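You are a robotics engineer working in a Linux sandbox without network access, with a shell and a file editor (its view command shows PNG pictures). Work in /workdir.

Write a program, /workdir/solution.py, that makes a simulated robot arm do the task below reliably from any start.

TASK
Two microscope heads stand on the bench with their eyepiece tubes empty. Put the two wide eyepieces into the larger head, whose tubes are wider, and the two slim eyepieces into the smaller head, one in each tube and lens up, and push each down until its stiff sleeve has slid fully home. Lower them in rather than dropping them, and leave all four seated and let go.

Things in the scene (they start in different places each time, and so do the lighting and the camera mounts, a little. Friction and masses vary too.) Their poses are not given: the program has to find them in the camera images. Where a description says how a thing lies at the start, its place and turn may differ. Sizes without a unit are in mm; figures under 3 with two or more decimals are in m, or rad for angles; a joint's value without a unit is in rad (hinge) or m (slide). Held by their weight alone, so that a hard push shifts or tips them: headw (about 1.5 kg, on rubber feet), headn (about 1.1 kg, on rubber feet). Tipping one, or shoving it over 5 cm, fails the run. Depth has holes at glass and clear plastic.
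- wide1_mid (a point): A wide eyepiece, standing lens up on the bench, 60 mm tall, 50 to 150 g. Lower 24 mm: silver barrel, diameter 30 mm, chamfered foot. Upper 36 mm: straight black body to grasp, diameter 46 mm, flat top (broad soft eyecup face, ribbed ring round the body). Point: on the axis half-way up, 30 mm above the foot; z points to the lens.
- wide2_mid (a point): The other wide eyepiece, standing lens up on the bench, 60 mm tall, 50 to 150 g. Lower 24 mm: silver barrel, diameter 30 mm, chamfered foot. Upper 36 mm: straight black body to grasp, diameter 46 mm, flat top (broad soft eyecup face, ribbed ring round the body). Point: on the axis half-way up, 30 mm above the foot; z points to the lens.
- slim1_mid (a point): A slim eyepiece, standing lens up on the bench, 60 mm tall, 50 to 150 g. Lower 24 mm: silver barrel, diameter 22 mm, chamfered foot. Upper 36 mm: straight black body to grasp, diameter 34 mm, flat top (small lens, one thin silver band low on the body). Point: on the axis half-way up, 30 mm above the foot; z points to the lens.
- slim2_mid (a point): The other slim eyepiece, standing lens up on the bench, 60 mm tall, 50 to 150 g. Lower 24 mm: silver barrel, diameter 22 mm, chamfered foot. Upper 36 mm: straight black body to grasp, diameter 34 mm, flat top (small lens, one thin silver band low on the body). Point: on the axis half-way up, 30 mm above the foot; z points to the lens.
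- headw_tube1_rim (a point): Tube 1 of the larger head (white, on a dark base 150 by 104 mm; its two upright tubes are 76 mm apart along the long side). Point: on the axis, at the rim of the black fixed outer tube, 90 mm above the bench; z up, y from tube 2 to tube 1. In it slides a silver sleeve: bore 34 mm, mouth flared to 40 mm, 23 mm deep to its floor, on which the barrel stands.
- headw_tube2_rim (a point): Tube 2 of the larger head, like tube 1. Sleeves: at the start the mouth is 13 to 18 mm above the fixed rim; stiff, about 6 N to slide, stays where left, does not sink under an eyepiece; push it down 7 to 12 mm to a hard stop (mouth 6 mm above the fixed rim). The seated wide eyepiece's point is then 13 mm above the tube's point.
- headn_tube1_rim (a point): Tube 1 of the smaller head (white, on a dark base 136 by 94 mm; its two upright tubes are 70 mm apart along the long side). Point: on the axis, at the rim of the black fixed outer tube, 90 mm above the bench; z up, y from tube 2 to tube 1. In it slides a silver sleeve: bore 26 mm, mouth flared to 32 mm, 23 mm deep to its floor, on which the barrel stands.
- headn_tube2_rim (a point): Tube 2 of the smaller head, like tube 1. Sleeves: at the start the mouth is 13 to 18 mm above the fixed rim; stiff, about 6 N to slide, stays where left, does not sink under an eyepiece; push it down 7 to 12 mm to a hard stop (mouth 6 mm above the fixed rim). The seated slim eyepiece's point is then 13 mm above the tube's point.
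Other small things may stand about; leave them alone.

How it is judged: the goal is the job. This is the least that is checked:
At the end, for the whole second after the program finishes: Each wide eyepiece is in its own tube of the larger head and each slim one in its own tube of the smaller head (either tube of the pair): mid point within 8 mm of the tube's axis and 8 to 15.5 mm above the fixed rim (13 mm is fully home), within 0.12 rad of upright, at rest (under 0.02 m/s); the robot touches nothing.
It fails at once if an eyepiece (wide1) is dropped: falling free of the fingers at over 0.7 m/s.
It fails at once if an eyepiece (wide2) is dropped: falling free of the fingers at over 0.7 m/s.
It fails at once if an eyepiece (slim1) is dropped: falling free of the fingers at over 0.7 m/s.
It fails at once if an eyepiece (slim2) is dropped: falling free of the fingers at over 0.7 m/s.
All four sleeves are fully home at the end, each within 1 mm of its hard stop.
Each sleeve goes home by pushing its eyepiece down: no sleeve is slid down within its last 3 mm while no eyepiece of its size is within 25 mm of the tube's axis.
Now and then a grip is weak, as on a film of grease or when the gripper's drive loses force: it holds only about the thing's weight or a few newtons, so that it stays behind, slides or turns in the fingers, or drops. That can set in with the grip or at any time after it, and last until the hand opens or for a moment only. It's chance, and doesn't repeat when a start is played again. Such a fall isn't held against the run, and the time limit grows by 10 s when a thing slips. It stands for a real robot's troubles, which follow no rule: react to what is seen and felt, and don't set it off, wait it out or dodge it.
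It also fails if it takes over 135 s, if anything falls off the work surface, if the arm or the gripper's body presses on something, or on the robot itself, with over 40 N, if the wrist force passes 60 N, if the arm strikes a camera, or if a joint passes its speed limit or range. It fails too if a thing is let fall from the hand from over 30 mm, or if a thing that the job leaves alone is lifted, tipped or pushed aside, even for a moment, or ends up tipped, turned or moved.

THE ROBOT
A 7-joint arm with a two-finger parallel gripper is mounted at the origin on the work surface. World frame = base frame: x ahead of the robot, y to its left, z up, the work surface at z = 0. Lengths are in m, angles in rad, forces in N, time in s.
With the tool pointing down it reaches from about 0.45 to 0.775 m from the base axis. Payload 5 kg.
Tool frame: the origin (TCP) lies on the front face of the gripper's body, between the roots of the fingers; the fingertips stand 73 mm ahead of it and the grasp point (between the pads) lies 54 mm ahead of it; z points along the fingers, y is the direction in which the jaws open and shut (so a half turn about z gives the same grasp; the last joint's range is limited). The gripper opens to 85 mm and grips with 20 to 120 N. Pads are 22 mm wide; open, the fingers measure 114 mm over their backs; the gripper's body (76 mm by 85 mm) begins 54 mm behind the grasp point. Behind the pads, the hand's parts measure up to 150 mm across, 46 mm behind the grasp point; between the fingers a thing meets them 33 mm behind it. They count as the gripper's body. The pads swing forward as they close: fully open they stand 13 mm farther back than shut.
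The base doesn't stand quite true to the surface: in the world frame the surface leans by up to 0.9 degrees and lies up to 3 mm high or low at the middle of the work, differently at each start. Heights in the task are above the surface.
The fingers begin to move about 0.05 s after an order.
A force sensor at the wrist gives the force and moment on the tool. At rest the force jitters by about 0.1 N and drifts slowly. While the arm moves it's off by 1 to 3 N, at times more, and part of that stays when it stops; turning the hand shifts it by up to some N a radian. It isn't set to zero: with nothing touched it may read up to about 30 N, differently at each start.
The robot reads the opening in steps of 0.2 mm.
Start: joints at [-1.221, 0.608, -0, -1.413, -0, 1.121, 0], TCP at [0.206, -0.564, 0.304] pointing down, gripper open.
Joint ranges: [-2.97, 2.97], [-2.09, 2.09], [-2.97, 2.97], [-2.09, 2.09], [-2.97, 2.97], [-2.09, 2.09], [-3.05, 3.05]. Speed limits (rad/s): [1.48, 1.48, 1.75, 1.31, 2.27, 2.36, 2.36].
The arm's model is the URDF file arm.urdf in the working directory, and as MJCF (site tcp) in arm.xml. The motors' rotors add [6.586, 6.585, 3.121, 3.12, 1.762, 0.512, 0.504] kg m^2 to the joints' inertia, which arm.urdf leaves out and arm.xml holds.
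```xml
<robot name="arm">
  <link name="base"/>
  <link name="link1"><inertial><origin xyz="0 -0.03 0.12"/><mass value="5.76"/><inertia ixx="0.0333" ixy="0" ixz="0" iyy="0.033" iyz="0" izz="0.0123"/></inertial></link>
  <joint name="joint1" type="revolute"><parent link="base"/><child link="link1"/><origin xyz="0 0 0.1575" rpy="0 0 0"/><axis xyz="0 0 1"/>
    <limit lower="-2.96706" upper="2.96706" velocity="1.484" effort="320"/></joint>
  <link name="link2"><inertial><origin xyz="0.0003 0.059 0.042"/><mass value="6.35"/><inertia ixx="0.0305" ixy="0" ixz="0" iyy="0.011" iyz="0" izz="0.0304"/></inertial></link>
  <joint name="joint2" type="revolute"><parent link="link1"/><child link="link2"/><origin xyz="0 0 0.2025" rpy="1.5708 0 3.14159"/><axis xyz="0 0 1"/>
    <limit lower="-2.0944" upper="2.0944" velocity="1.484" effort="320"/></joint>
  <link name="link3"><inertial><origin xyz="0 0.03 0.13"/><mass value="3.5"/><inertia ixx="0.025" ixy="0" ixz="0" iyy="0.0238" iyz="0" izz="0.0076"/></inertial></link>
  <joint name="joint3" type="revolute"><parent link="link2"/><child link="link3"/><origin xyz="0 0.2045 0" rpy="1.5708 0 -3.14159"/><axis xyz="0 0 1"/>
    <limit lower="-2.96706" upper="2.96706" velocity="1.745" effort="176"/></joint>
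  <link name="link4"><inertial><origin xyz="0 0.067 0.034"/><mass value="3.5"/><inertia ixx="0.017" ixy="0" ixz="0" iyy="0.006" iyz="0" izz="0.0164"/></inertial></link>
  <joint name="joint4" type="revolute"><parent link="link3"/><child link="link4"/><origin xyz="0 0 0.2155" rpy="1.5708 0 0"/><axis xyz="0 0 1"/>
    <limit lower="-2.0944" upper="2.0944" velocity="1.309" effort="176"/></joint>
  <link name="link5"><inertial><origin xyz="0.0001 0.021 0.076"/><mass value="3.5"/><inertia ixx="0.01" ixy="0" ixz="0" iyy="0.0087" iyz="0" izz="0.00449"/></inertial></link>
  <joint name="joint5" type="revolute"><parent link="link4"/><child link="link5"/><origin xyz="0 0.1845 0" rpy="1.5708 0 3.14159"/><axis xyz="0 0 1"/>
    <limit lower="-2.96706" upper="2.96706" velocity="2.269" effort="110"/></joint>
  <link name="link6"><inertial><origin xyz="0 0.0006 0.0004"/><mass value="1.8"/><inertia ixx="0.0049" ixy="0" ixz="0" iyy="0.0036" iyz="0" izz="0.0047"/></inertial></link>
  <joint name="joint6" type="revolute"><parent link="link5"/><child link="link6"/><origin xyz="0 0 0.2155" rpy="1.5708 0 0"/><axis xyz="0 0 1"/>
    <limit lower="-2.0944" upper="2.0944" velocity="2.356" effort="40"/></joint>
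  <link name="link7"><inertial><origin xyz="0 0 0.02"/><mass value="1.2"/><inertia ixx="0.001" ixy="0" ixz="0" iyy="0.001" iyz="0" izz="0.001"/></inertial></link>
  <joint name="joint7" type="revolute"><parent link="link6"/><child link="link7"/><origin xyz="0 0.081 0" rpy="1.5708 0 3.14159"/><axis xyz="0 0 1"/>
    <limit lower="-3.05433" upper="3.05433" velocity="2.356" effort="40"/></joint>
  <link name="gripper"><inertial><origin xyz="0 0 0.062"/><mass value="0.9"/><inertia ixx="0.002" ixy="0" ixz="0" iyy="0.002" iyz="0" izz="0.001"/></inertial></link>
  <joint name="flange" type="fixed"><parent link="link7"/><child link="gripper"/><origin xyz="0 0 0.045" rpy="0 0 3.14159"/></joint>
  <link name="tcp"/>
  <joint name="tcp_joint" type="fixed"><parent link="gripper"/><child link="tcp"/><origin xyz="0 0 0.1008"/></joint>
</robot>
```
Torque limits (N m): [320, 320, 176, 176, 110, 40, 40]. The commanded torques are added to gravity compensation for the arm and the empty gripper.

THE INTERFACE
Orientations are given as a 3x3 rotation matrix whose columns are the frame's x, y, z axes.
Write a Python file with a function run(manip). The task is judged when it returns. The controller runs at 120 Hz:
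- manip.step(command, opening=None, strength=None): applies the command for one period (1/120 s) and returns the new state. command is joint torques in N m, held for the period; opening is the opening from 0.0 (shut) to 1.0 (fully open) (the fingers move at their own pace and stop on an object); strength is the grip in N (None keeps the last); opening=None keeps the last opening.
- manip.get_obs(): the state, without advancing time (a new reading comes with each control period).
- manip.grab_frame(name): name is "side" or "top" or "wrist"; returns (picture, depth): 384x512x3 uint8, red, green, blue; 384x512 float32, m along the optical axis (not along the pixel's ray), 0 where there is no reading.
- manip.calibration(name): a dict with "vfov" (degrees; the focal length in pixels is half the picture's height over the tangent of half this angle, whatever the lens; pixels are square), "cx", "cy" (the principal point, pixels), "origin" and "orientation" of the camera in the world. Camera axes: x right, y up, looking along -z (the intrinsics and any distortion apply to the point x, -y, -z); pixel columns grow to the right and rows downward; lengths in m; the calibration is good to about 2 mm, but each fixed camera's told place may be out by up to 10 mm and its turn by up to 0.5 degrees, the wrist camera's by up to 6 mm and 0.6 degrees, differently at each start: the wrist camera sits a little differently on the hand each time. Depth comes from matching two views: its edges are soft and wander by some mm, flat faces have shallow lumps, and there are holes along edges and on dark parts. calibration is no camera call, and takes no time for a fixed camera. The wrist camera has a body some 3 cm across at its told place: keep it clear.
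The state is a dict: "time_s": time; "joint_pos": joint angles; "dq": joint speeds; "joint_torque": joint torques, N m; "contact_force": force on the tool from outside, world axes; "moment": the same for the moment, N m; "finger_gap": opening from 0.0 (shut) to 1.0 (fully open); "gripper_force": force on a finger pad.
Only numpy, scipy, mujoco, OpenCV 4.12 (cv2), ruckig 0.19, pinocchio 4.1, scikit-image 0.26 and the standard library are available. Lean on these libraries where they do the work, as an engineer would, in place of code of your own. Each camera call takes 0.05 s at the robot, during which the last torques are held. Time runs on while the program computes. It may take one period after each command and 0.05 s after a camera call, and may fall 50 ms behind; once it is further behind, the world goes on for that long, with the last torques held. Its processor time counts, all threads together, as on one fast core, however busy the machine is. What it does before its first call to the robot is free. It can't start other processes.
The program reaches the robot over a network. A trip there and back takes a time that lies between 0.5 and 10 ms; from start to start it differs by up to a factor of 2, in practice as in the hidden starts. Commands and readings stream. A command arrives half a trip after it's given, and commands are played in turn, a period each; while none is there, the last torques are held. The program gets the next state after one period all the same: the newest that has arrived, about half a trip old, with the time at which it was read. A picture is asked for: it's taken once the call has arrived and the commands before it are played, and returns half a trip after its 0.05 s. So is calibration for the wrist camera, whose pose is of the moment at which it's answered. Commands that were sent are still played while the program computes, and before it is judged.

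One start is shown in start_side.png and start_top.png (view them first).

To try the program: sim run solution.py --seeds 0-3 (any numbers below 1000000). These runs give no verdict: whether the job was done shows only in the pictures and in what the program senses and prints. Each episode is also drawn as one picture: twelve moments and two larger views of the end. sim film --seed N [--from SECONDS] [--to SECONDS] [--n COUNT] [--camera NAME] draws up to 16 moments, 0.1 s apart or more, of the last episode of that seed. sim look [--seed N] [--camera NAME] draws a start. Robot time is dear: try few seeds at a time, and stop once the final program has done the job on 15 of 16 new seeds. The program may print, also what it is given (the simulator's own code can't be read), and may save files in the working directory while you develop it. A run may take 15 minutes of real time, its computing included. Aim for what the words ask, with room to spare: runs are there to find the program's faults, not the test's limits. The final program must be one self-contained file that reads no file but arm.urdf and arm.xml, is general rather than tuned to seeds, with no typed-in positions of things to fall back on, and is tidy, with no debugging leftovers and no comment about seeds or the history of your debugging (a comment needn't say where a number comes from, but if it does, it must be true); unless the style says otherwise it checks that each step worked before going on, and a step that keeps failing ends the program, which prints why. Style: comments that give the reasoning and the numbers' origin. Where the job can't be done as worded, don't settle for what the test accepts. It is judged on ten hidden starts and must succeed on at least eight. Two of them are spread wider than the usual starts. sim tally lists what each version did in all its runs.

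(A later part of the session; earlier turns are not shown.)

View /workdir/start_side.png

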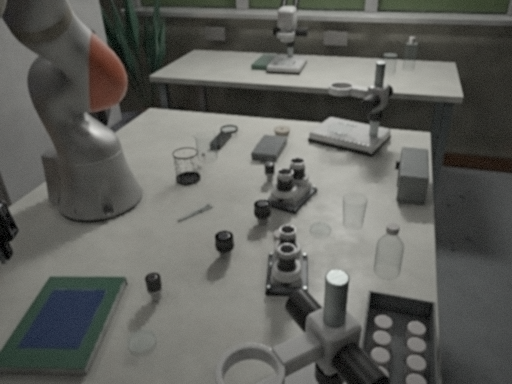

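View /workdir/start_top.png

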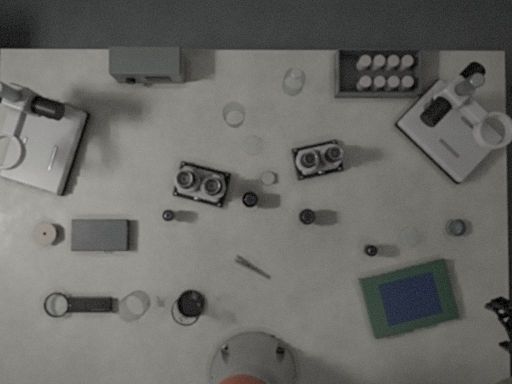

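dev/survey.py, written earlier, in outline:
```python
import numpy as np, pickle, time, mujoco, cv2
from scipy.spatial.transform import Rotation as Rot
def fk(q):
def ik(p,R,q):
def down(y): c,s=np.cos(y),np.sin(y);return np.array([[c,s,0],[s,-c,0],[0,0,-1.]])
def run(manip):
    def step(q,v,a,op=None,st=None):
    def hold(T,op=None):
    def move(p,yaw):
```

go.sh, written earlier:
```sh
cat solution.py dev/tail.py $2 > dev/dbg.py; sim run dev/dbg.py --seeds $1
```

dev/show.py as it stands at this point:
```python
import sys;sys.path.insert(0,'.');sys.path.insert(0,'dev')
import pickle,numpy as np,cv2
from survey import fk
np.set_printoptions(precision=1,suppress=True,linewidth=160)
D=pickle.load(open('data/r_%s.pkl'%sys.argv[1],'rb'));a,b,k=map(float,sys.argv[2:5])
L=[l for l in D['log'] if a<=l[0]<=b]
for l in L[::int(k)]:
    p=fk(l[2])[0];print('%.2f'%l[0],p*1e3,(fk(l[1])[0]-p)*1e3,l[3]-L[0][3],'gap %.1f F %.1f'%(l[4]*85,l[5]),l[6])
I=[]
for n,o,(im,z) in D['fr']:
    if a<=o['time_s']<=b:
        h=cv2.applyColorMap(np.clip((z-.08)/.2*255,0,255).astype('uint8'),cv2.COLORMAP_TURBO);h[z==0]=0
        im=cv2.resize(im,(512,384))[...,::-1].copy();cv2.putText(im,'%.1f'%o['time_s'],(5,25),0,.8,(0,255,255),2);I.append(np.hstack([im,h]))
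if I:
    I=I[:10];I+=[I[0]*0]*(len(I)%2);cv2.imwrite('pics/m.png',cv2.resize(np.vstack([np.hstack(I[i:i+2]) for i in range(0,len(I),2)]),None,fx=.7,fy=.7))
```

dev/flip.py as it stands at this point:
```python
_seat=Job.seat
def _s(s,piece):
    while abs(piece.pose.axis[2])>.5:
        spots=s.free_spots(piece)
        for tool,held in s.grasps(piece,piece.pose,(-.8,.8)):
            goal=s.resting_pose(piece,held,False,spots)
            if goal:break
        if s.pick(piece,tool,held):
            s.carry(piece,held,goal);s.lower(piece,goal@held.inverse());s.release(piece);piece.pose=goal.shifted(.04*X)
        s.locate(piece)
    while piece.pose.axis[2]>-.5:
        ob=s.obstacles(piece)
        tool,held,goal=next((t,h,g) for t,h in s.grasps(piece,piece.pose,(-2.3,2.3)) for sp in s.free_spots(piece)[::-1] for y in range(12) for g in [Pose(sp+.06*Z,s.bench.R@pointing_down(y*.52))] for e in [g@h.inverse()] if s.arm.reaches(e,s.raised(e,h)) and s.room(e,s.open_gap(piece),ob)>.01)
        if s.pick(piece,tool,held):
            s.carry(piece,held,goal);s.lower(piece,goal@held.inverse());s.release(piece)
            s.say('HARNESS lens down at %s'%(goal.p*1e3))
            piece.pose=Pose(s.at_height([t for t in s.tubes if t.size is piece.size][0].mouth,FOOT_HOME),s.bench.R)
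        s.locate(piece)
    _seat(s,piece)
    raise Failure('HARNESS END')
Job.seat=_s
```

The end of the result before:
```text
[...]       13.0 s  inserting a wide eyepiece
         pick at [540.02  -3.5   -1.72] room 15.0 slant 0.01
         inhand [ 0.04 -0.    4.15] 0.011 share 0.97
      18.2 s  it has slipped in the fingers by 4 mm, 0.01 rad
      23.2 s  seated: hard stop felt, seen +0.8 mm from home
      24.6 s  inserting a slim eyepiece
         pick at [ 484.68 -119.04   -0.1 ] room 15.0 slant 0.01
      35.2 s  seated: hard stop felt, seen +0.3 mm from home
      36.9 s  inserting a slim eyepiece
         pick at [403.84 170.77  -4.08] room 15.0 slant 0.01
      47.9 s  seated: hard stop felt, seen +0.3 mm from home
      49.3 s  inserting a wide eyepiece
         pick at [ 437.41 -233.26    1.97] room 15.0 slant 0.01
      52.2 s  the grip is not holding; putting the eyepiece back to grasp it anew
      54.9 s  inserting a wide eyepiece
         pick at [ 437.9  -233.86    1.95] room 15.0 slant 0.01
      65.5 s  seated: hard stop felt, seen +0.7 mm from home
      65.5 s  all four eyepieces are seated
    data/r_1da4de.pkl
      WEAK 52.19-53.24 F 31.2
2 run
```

```bash
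cd /workdir; cat > dev/kin.py <<'E'
import sys;sys.path.insert(0,'dev')
import pickle,numpy as np
from scipy import ndimage
from survey import fk
for n,up in (('2cc0ce',[-9.47,7.3]),('7468d4',[-5.47,5]),('bc1a5b',[10.51,5.55]),('e6ca59',[5.66,1.29])):
    L=pickle.load(open('data/r_%s.pkl'%n,'rb'))['log'];up=np.r_[up,1000]/1e3;out=[]
    for sl, in ndimage.find_objects(ndimage.label([l[7]==0 for l in L])[0]):
        S=L[sl];P=np.array([fk(l[2])[0] for l in S]);h=P@up
        if np.linalg.norm(P[0,:2]-P[-1,:2])>.03: out.append(round((h[-200:].min()-h[10])*1e3-73,2))
    print(n,'hand height at stop minus at grasp, minus 73 mm:',*out)
E
python dev/kin.py; sed -i 's/^    _seat(s,piece)$/    try:_seat(s,piece)\n    except Blocked as e:print(e)/' dev/flip.py; sh dev/go.sh 6-7 dev/flip.py | uniq | cut -c1-200
```

```bash
cd /workdir; sed -n '735,1215p' solution.py; awk 'length>100' solution.py
```

```text
2cc0ce hand height at stop minus at grasp, minus 73 mm: 0.05 0.0 0.09 0.03
7468d4 hand height at stop minus at grasp, minus 73 mm: 0.13 0.14 -0.02 0.04
bc1a5b hand height at stop minus at grasp, minus 73 mm: 0.04 0.09 0.15 0.09
e6ca59 hand height at stop minus at grasp, minus 73 mm: 0.06 0.09 0.09 0.1
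seed 6: ran (91.35 s, 0.1 s of it while the program computed)
  peaks (forces smoothed over 0.04 s; joint_speed as a share of its limit): {'wrist_N': 24.35, 'joint_speed': 0.7}
  printed:
      cal [-1.12 -3.    4.62] [ 2.16 -2.16 -4.31] bench [ 11.02  -2.47 999.94] 1.1068249951601992 n 8 16 res [0.29 0.27 0.5 ] h [107.01 105.34 107.12 103.31]
         pick at [481.6   26.6    2.04] room 15.0 slant 0.79
         fit [448.76 166.51  18.94] [ 0.01 -1.   -0.  ] 0.94
         pick at [448.76 166.51  18.94] room 15.0 slant 0.73
      37.7 s  HARNESS lens down at [ 382.44 -322.11   62.16]
      39.9 s  searching for the slim eyepiece
         fit [ 382.16 -323.08   61.71] [-0.    0.01 -1.  ] 0.88
      45.4 s  turning a fallen slim eyepiece
         pick at [ 382.16 -323.08   61.71] room 15.0 slant 0.83
         fit [ 351.35 -338.64   18.4 ] [ 0.88  0.47 -0.  ] 0.91
      58.9 s  turning a fallen slim eyepiece
         pick at [ 351.35 -338.64   18.4 ] room 15.0 slant 0.68
      62.4 s  the grip is not holding; putting the eyepiece back to grasp it anew
         inhand [5.25 0.   5.13] 0.001 share 0.96
      62.6 s  it has slipped in the fingers by 7 mm, 0.00 rad
         fit [ 352.47 -338.57   18.76] [ 0.88  0.48 -0.01] 0.95
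      67.0 s  turning a fallen slim eyepiece
         pick at [ 352.47 -338.57   18.76] room 15.0 slant 0.68
         inhand [ 0.77 -0.    5.42] 0.017 share 0.96
      73.8 s  it has slipped in the fingers by 5 mm, 0.02 rad
      78.9 s  inserting a slim eyepiece
         pick at [ 381.62 -322.45    2.2 ] room 15.0 slant 0.01
         push True [0.06 0.05 0.46] [-0.43  0.02 20.9 ] gap 32.3 F 72
      89.7 s  seated: hard stop felt, seen +0.4 mm from home
      89.7 s  giving up: HARNESS END
    data/r_d69f85.pkl
      WEAK 62.23-63.06 F 3.8
seed 7: stopped at 25.97 s: the program stopped with an error, or used up its computing time (25.97 s)
  peaks (forces smoothed over 0.04 s; joint_speed as a share of its limit): {'wrist_N': 9.4, 'joint_speed': 0.7}
  printed:
    Traceback (most recent call last):
      File "/workdir/dev/dbg.py", line 1253, in run
        try:_run2(manip)
            ~~~~~^^^^^^^
      File "/workdir/dev/dbg.py", line 1243, in run
        try:_run(_M(manip))
            ~~~~^^^^^^^^^^^
      File "/workdir/dev/dbg.py", line 1208, in run
        job.run()
        ~~~~~~~^^
      File "/workdir/dev/dbg.py", line 1195, in run
        self.seat(piece)
        ~~~~~~~~~^^^^^^^
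      File "/workdir/dev/dbg.py", line 1270, in _s
        tool,held,goal=next((t,h,g) for t,h in s.grasps(piece,piece.pose,(-2.3,2.3)) for sp in s.free_spots(piece)[::-1] for y in range(12) for g in [Pose(sp+.06*Z,s.bench.R@pointing_down(y*.52))] for
                       ~~~~^^^^^^^^^^^^^^^^^^^^^^^^^^^^^^^^^^^^^^^^^^^^^^^^^^^^^^^^^^^^^^^^^^^^^^^^^^^^^^^^^^^^^^^^^^^^^^^^^^^^^^^^^^^^^^^^^^^^^^^^^^^^^^^^^^^^^^^^^^^^^^^^^^^^^^^^^^^^^^^^^^^^^^^^^^^^^
    StopIteration
      cal [-1.55  1.42  1.53] [ 5.18  4.   -6.97] bench [ -6.55 -12.15 999.9 ] 0.9371847102074721 n 8 16 res [0.28 0.17 0.6 ] h [105.24 102.95 105.25 104.52]
         pick at [562.94  21.8    1.95] room 15.0 slant 0.79
         fit [396.62 218.32  24.97] [ 0.87 -0.5   0.  ] 0.91
         fit [396.65 218.35  24.98] [ 0.87 -0.5   0.  ] 0.90
         fit [396.62 218.32  24.97] [ 0.87 -0.5   0.  ] 0.91
    data/r_3a87ac.pkl
seed 6 drawn, picture: /workdir/pics/film_65_6.png
seed 7 drawn, picture: /workdir/pics/film_65_7.png
2 run
```

```text
        heads.sort(key=lambda pair: abs(bearing(pair[0]) - bearing(self.parked.p)))
        places = np.reshape(heads, (4, 2))
        candidates = self.overview.eyepieces(places)
        if len(candidates) < 4:
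            raise Failure(f"the top camera shows {len(candidates)} eyepieces, not 4")
        self.map_clutter([xy for xy, _ in candidates])

        mouths = self.from_overview(places, np.full(4, MOUTH_HIGHEST))
        views, radii = [], [[] for _ in mouths]
        # Opposite yaws reveal the mount's sideways error, and leaning its lengthwise one.
        stances = [(-1.5, -0.25), (0.0, 0.0), (1.5, 0.25), (1.5, -0.25)]
        for pair, order in (([0, 1], stances), ([2, 3], stances[::-1])):
            for yaw, lean in order:
                middle = mouths[pair].mean(0)
                if not self.go_look(middle, [bearing(middle) + yaw], lean):
                    continue
                points = self.scan()
                camera, bench, seen = self.arm.tool @ self.mount, find_bench(points), {}
                for i in pair:
                    if found := find_mouth(points, bench, mouths[i]):
                        mouths[i] = found[0]
                        seen[i] = camera.inner(found[0])
                        radii[i].append(found[1])
                    self.arm.hold()
                below = Pose(bench.outer(bench.inner(middle) * [1, 1, 0]), bench.R)
                views.append((self.arm.tool, camera.inverse() @ below, seen))
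        if min(map(len, radii)) < 1 or sum(map(len, radii)) < 8:
            raise Failure("the wrist camera could not make out the sleeves' mouths")
        self.mount, self.bench, mouths = calibrate(self.mount, views, mouths)
        self.arm.hold(0.1)
        for mouth, seen in zip(mouths, radii):
            size = min(WIDE, SLIM, key=lambda s: abs(s.mouth - np.median(seen)))
            self.tubes.append(Tube(mouth, size))
        if sum(tube.size is WIDE for tube in self.tubes) != 2:
            raise Failure("the tubes seen are not two wide and two slim ones")

        self.overview_shift = (self.bench.inner(mouths)[:, :2] - places).mean(0)
        self.map_clutter([xy for xy, _ in candidates])
        for xy, radius in candidates:
            size = min(WIDE, SLIM, key=lambda s: abs(s.body - radius))
            self.pieces.append(Eyepiece(Pose(self.from_overview(xy, 0.0), self.bench.R), size))

    def see_upright(self, piece):
        """Look for the eyepiece standing where it should be, and update its pose."""
        if not self.go_look(piece.pose.p + LENGTH * self.bench.axis, self.any_yaw()):
            return False
        for _ in range(2):                      # holes in the depth differ between frames
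            found = find_upright(self.scan(), self.bench, piece.pose.p)
            if found and (found[1] is piece.size or not piece.identified):
                piece.pose, piece.size = found
                piece.identified = True
                return True
        return False

    def see_any_way_up(self, piece, place):
        """Look for the eyepiece near a place, from two sides, and update its pose."""
        known, clouds = cKDTree(self.obstacles(but=piece)), []
        for yaws in (slice(None), slice(2, 7)):  # the second at least a quarter turn on
            if self.go_look(place, self.any_yaw()[yaws]):
                points = self.scan()[::5]
                points = points[(norm(points - place) < 0.11) & (self.height(points) > 0.008)]
                points = points[known.query(points, distance_upper_bound=0.01)[0] > 0.008]
                for _ in range(4):              # mean shift, to take in all of it
                    cloud = points[norm(points - place) < 0.05]
                    if len(cloud) < 80:
                        return False
                    place = cloud.mean(0)
                clouds.append(thinned(cloud, 200))
        if not clouds:
            return False
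        points, fits = np.vstack(clouds), []
        level_axes = [turn(yaw * Z) @ X for yaw in np.arange(8) * np.pi / 4]
        for axis in [Z, -Z] + level_axes:
            middle = np.append(np.median(points[:, :2], axis=0), np.percentile(points[:, 2], 90))
            middle[2] -= LENGTH / 2 if axis[2] else piece.size.body
            start = Pose(middle - LENGTH / 2 * axis, frame_along(axis))
            fits.append(fit_eyepiece(points, start, piece.size))
            self.arm.hold(2 * PERIOD)
        pose, share = max(fits, key=lambda fit: fit[1])
        if share < 0.65:                        # a true fit scores about 0.9, end for end 0.55
            return False
        piece.pose = pose
        return True

    def locate(self, piece):
        """Find an eyepiece again: where it was left, or else wherever something is new."""
        if angle(piece.pose.axis, self.bench.axis) < 0.3 and self.see_upright(piece):
            return
        if self.see_any_way_up(piece, piece.pose.outer(LENGTH / 2 * Z)):
            return
        self.say(f"searching for the {piece.size.name} eyepiece")
        others = [e.pose.outer(LENGTH / 2 * Z) for e in self.pieces if e is not piece]
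        for _ in range(3):                      # it may still be rolling
            self.travel(self.parked)
            view = Overview(self.arm)
            new = (view.height - self.background > 0.018) & (view.height < 0.18) & view.workspace
            points = self.from_overview(view.xy, view.height)
            new[new] = cKDTree(others).query(points[new])[0] > 0.042
            for blob in sorted(blobs(new, 30), key=lambda blob: -len(blob[0]))[:2]:
                place = np.median(points[blob], axis=0) - 0.01 * Z
                if self.see_any_way_up(piece, place):
                    return
        raise Failure(f"a {piece.size.name} eyepiece is nowhere to be seen within reach")

    def holding(self, piece):
        """The gap matches the body; the pads give, so it reads up to 3 mm less."""
        return -0.007 < self.arm.gap - 2 * piece.size.body < 0.003

    def see_in_hand(self, piece, held):
        """The eyepiece's pose in the tool's frame, last known as `held`; None if gone."""
        if not self.holding(piece):
            return None
        points = self.scan(with_hand=True)
        tool = self.arm.tool
        for tube in self.tubes:
            points = points[(points[:, 2] > tube.mouth[2] + 0.003)
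                            | (abs(points[:, :2] - tube.mouth[:2]).max(1) > 0.04)]
        points = tool.inner(points[self.height(points) > 0.008])
        points = points[(abs(points[:, 1]) < piece.size.body - 0.005)       # not the pads
                        & (abs(points[:, 0]) < 0.06) & (abs(points[:, 2] - 0.07) < 0.048)]
        if len(points) < 300:
            return None
        points, fits = thinned(points, 300), []
        # The fit is local, so it starts from more and more slipped poses until one suits.
        for swing, slide in product((0, -0.6, 0.6, -1.2, 1.2), (0, 0.012, 0.024)):
            pivot, R = (tip_reach(self.arm.gap) - PAD_TO_TIP / 2) * Z, turn(swing * Y)
            start = Pose(pivot - R @ pivot, R) @ held.shifted(slide * Z)
            fits.append(fit_eyepiece(points, start, piece.size, pinched=True))
            self.arm.hold()
            if fits[-1][1] > 0.8:
                break
        seen, share = max(fits, key=lambda fit: fit[1])
        # Within the picture's noise, the pose known from the grasp is the better one.
        slid, turned = norm(seen.p - held.p), angle(seen.axis, held.axis)
        if share > 0.5 and (slid > 0.003 or turned > 0.06):
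            self.say(f"it has slipped in the fingers by {1000 * slid:.0f} mm, {turned:.2f} rad")
            held = seen
        piece.pose = tool @ held
        return held

    # ---- handling

    def grasps(self, piece, pose, leans):
        """Clear, reachable grasps, best first: the tool's pose, and the eyepiece's in it.

        The jaws always close across the body; `lean` is between its axis and the hand's.
        """
        gap = self.open_gap(piece)
        pads = (tip_reach(2 * piece.size.body) - PAD_TO_TIP) * Z
        tips = np.array(list(product((-0.011, 0.011), (-gap / 2, gap / 2), [pads[2] + PAD_TO_TIP])))
        obstacles = self.obstacles(but=piece)
        obstacles = obstacles[norm(obstacles - pose.p) < 0.35]
        yaws, options = np.arange(24) * np.pi / 12, []
        up = self.bench.axis @ pose.R
        if abs(up[2]) < 0.95:                   # tipped over: only two yaws have level jaws
            yaws = bearing(up) + np.array([0, np.pi])
        for lean in leans:
            # Leaning far, the pads go to the body's middle to stay on it.
            level = GRASP_LEVEL if abs(lean) <= MAX_INSERT_LEAN else (BARREL_LENGTH + LENGTH) / 2
            for yaw in yaws:
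                R = pointing_down(yaw, lean)
                tool = pose @ Pose(level * Z - R @ pads, R)
                slant = angle(-tool.axis, self.bench.axis)
                lift = max(0, 0.004 - self.height(tool.outer(tips)).min())  # tips off the bench
                tool = tool.shifted(lift * self.bench.axis)
                if slant > MAX_SLANT or lift > 0.011 or not self.arm.reaches(tool, self.raised(tool)):
                    continue
                room = self.room(tool, gap, obstacles)
                if room > LEAST_ROOM:
                    # Room counts most, then an upright hand and a short way.
                    cost = -5 * room / ROOM + 3 * slant + 0.5 * self.arm.effort(self.raised(tool))
                    spun = pose @ Pose(np.zeros(3), turn(yaw * Z))
                    options.append((cost, tool, tool.inverse() @ spun))
            self.arm.hold(2 * PERIOD)
        return [option[1:] for option in sorted(options, key=lambda option: option[0])]

    @staticmethod
    def open_gap(piece):
        """9 mm to each side: ample for the camera's error, yet slim among neighbours."""
        return 2 * piece.size.body + 0.018

    def release(self, piece):
        self.arm.set_gap(self.open_gap(piece))
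        self.rise()

    def pick(self, piece, tool, held):
        """Grasp and lift. Returns the eyepiece's pose in the hand, None if that failed."""
        arm = self.arm
        arm.gap_ref = self.open_gap(piece)
        self.travel(self.raised(tool))
        bump = arm.guard(BUMP_FORCE)
        if not arm.line(tool, 0.12, bump):
            self.say("touched something on the way down")
            self.rise()
            return None
        arm.close_on(2 * piece.size.body)
        # A short lift first: what stays behind or slides out now is still standing.
        if (self.holding(piece)
                and arm.line(tool.shifted(0.008 * self.bench.axis), 0.05, brake=arm.grip_weak)
                and self.see_in_hand(piece, held) is held
                and arm.line(self.raised(tool, held), 0.25, brake=arm.grip_weak)):
            return held
        self.say("the grip is not holding; putting the eyepiece back to grasp it anew")
        origin = tool @ held
        if seen := self.see_in_hand(piece, held):
            sag = self.height(origin.p) - self.height(tool.outer(seen.p))
            self.lower(piece, tool.shifted(sag * self.bench.axis))
        piece.pose = origin
        self.release(piece)
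        return None

    def carry(self, piece, held, goal):
        """Bring the eyepiece above the pose `goal`. Returns its pose in the hand, or None."""
        self.travel(self.raised(goal @ held.inverse(), held), held)
        seen = self.see_in_hand(piece, held)
        if seen is None:
            self.say("the eyepiece has fallen from the fingers")
            piece.pose = goal
        return seen

    def lower(self, piece, end):
        """Lower the hand to about `end`, until the eyepiece is felt to rest or is lost."""
        arm, up = self.arm, self.bench.axis
        bump = arm.guard(BUMP_FORCE)
        arm.soft = True
        # The slow stretch is long enough for a load that slides on the way down.
        near = end.shifted(0.02 * up)
        if (self.height(arm.target.p) < self.height(near.p)
                or arm.line(near, 0.12, bump, lambda: not self.holding(piece))):
            arm.line(end.shifted(-0.004 * up), 0.02, lambda: bump() or not self.holding(piece))
        arm.unload()

    def push(self, goal, stop=lambda: False):
        """Push softly down to `goal`. True if a hard stop was met about there."""
        arm, up = self.arm, self.bench.axis
        zero = arm.force.copy()
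        # The force is set by the spring's stretch; the sensor's reading spikes on impact.
        stretch = PUSH_FORCE / Arm.CONTACT_STIFFNESS[2]
        overrun = 0.003         # fingers that slide this far are still clear of the sleeve

        def above(pose):
            return (arm.tool.p - pose.p) @ up

        arm.line(goal.shifted(-(stretch + overrun) * up), 0.014,
                 lambda: above(arm.target) > stretch or above(goal) < -overrun or stop())
        if above(goal) < -overrun or stop():
            return False
        arm.hold(0.1)
        before = arm.tool
        arm.hold(0.15)
        # A sleeve that has not moved at all would leave the hand 7 mm or more too high.
        return bool((arm.force - zero) @ up > 0.7 * PUSH_FORCE and abs(above(before)) < 0.0002
                    and above(goal) < 0.005)

    def seat_for(self, piece, held):
        """The best free tube for this grasp and the seated eyepiece's pose, or None."""
        taken = [self.tube_holding(e) for e in self.pieces if e is not piece]
        waiting = [e.pose.p for e in self.pieces if e is not piece and not e.seated]
        obstacles, options = self.obstacles(but=piece), []
        obstacles = obstacles[self.height(obstacles) > MOUTH_HIGHEST + 0.002]
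        for tube in self.tubes:
            if tube.size is not piece.size or tube in taken:
                continue
            # A filled tube is in the way of picking up an eyepiece right next to it.
            crowding = sum(norm((p - tube.mouth)[:2]) < 0.1 for p in waiting)
            for yaw in np.arange(16) * np.pi / 8:
                seat = Pose(self.at_height(tube.mouth, FOOT_HOME), self.bench.R @ turn(yaw * Z))
                tool = seat @ held.inverse()
                above = self.raised(tool, held)
                room = hand_clearance(tool, self.open_gap(piece), obstacles)
                if room > LEAST_ROOM and self.arm.reaches(tool, above):
                    cost = -5 * room / ROOM + crowding + 0.5 * self.arm.effort(above)
                    options.append((cost, tube, seat))
            self.arm.hold(2 * PERIOD)
        return min(options, key=lambda option: option[0])[1:] if options else None

    def insert(self, piece):
        """Take a roughly upright eyepiece to a free tube, lower it in and push it home."""
        arm = self.arm
        # Leaning reaches eyepieces that are too near the base for an upright hand.
        leans = (0, -0.2, 0.2, -MAX_INSERT_LEAN, MAX_INSERT_LEAN)
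        for tool, held in self.grasps(piece, piece.pose, leans)[:20]:
            if choice := self.seat_for(piece, held):
                break
        else:
            raise Blocked(f"no clear grasp that takes a {piece.size.name} eyepiece to its tube")
        held = self.pick(piece, tool, held)
        if not held:
            return
        for _ in range(5):
            tube, seat = choice
            seen = self.carry(piece, held, seat)
            if not seen:
                return
            if seen is not held:
                turned, held = angle(seen.axis, held.axis), seen
                if turned > 0.15:               # the hand must lean: check for room anew
                    if choice := self.seat_for(piece, held):
                        continue
                    break
            home = seat @ held.inverse()
            depth = self.height(tube.mouth) - FOOT_HOME
            at_mouth = home.shifted((depth + 0.004) * self.bench.axis)
            at_floor = home.shifted((depth - SLEEVE_DEPTH + 0.003) * self.bench.axis)
            bump = arm.guard(BUMP_FORCE)

            def trouble():
                return bump() or not self.holding(piece)

            if arm.line(at_mouth, 0.10, trouble):
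                arm.soft = True
                if arm.line(at_floor, 0.035, trouble):
                    piece.felt_stop = self.push(home, lambda: not self.holding(piece))
            arm.unload()
            seen = self.see_in_hand(piece, held)
            piece.felt_stop &= seen is held
            if seen is None:
                piece.pose = seat               # it fell above the tube: look there first
            if seen is None or self.tube_holding(piece):
                self.release(piece)
                return
            self.say("the barrel did not go in; measuring the tube again")
            held = seen
            self.rise(held)
            if self.go_look(tube.mouth, self.any_yaw(), held=held):
                if found := find_mouth(self.scan(), self.bench, tube.mouth):
                    tube.mouth = found[0]
                    choice = tube, Pose(self.at_height(tube.mouth, FOOT_HOME), seat.R)
        self.set_down(piece, held)

    def press(self, piece):
        """Push home an eyepiece that stands in its tube, with the fingertips on its top.

        This needs no friction, so it works however weak the grip is.
        """
        arm = self.arm
        gap = 2 * piece.size.body - 0.016       # the tips land on the rim, beside the lens
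        top = piece.pose.outer(LENGTH * Z)
        turns = [self.bench.R @ pointing_down(yaw) for yaw in self.any_yaw()]
        tools = [Pose(self.at_height(top, TOP_HOME + tip_reach(gap)), R) for R in turns]
        tools = [tool for tool in tools if arm.reaches(tool, self.raised(tool))]
        if not tools:
            raise Failure(f"the top of a {piece.size.name} eyepiece is out of reach")
        home = min(tools, key=arm.effort)
        arm.gap_ref = gap
        self.travel(self.raised(home))
        arm.set_gap(gap)
        near = home.shifted((self.height(top) - TOP_HOME + 0.005) * self.bench.axis)
        if arm.line(near, 0.06, arm.guard(BUMP_FORCE)):
            arm.soft = True
            piece.felt_stop = self.push(home)
        arm.unload()
        self.rise()

    def free_spots(self, near):
        """Some bare places on the bench in easy reach, the roomy and near ones first."""
        view = self.overview
        # Flat things such as tweezers show only by their shade.
        marked = view.xy[(abs(view.shade - 1) > 0.25) & (view.height < 0.008) & view.workspace]
        things = cKDTree(np.vstack([marked + self.overview_shift, self.obstacles(but=near)[:, :2]]))
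        spots = np.array([turn(yaw * Z) @ X * reach for reach, yaw in
                          product(np.arange(0.47, 0.70, 0.03), np.arange(-0.7, 0.71, 0.05))])
        room = things.query(spots[:, :2])[0]
        cost = norm(spots - near.pose.p) - 10 * np.minimum(room, 0.08)
        return [self.at_height(spots[i], 0) for i in np.argsort(cost)[:30:3] if room[i] > 0.045]

    def resting_pose(self, piece, held, upright, spots):
        """Where an eyepiece so held can be stood, or laid, on the bench; None if nowhere."""
        if upright:
            rest = Pose(np.zeros(3), np.eye(3))
        else:                                   # on its side, with the hand uppermost
            R = turn(np.sign(held.inverse().axis[0] or 1) * np.pi / 2 * Y)
            rest = Pose(piece.size.body * Z - LENGTH / 2 * R[:, 2], R)
        obstacles = self.obstacles(but=piece)
        for spot in spots:
            options = []
            for yaw in np.arange(12) * np.pi / 6:
                goal = Pose(spot, self.bench.R @ turn(yaw * Z)) @ rest
                end = goal @ held.inverse()
                above = self.raised(end, held)
                if (angle(-end.axis, self.bench.axis) < MAX_SLANT and self.arm.reaches(end, above)
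                        and self.room(end, self.open_gap(piece), obstacles) > 0.01):
                    options.append((self.arm.effort(above), goal))
            self.arm.hold()
            for _, goal in sorted(options, key=lambda option: option[0]):
                if upright or self.grasps(piece, goal, [STAND_UP_LEAN]):
                    return goal
        return None

    def set_down(self, piece, held):
        """Put a held eyepiece on a free spot: upright if the grasp allows, else lying."""
        spots = self.free_spots(piece)
        for _ in range(3):
            goal = (self.resting_pose(piece, held, True, spots)
                    or self.resting_pose(piece, held, False, spots))
            if not goal:
                break
            seen = self.carry(piece, held, goal)
            if not seen:
                return
            turned, held = angle(seen.axis, held.axis), seen
            if turned < 0.15:
                self.lower(piece, goal @ held.inverse())
                piece.pose = goal
                self.release(piece)
                return
        raise Failure(f"no way to set down the {piece.size.name} eyepiece as it is held")

    def turn_over(self, piece):
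        """Turn an eyepiece a quarter: from lying to upright, or from lens down to lying.

        The hand shares out the turn, slanting one way to pick and the other to place.
        """
        lying = angle(piece.pose.axis, self.bench.axis) < 2.2
        spots = self.free_spots(piece)
        if lying:
            plans = [(True, STAND_UP_LEAN + extra) for extra in (0, 0.2, -0.2)]
            # If its lens end can't be got at, it is first laid somewhere better.
            plans += [(False, lean) for lean in (1.57, 1.9, 2.25)]
        else:
            plans = [(False, lean) for lean in (2.3, 2.5, 2.7)]
        for (upright, lean), sign in product(plans, (1, -1)):
            for tool, held in self.grasps(piece, piece.pose, [sign * lean])[:1]:
                if self.resting_pose(piece, held, upright, spots):
                    if held := self.pick(piece, tool, held):
                        self.set_down(piece, held)
                    return
        raise Blocked(f"no clear way to stand up a fallen {piece.size.name} eyepiece")

    def seat(self, piece):
        """Act and look again until the eyepiece is both felt and seen to be home."""
        for _ in range(MAX_ACTIONS):
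            piece.felt_stop = False
            if self.tube_holding(piece):
                self.say(f"pressing a {piece.size.name} eyepiece home")
                self.press(piece)
            elif angle(piece.pose.axis, self.bench.axis) < 0.9:
                self.say(f"inserting a {piece.size.name} eyepiece")
                self.insert(piece)
            else:
                self.say(f"turning a fallen {piece.size.name} eyepiece")
                self.turn_over(piece)
            self.locate(piece)
            proud = self.height(piece.pose.p) - FOOT_HOME
            # Touch tells that the stop is reached; the camera's heights are good to 1 or 2 mm.
            if piece.felt_stop and self.tube_holding(piece) and proud < 0.003:
                piece.seated = True
                self.say(f"seated: hard stop felt, seen {1000 * proud:+.1f} mm from home")
                return
        raise Failure(f"a {piece.size.name} eyepiece is not home after {MAX_ACTIONS} tries")

    def run(self):
        self.survey()
        # Those next to a tube go first, while no seated eyepiece towers beside them.
        mouths = np.array([tube.mouth for tube in self.tubes])
        likely = sorted(self.pieces[:4], key=lambda e: norm(mouths - e.pose.p).min())
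        obstacle = Failure("the wrist camera did not recognise four standing eyepieces")
        for piece in 2 * (likely + self.pieces[4:]):
            if not piece.seated and (self.see_upright(piece) or piece.identified):
                try:
                    self.seat(piece)
                except Blocked as reason:
                    self.say(reason)
                    obstacle = reason
            if sum(e.seated for e in self.pieces) == 4:
                self.say("all four eyepieces are seated")
                return
        raise obstacle


def run(manip):
    job = Job(manip)
    try:
        job.run()
    except Failure as reason:
        job.say(f"giving up: {reason}")
    job.arm.hold(0.3)
                if slant > MAX_SLANT or lift > 0.011 or not self.arm.reaches(tool, self.raised(tool)):
```

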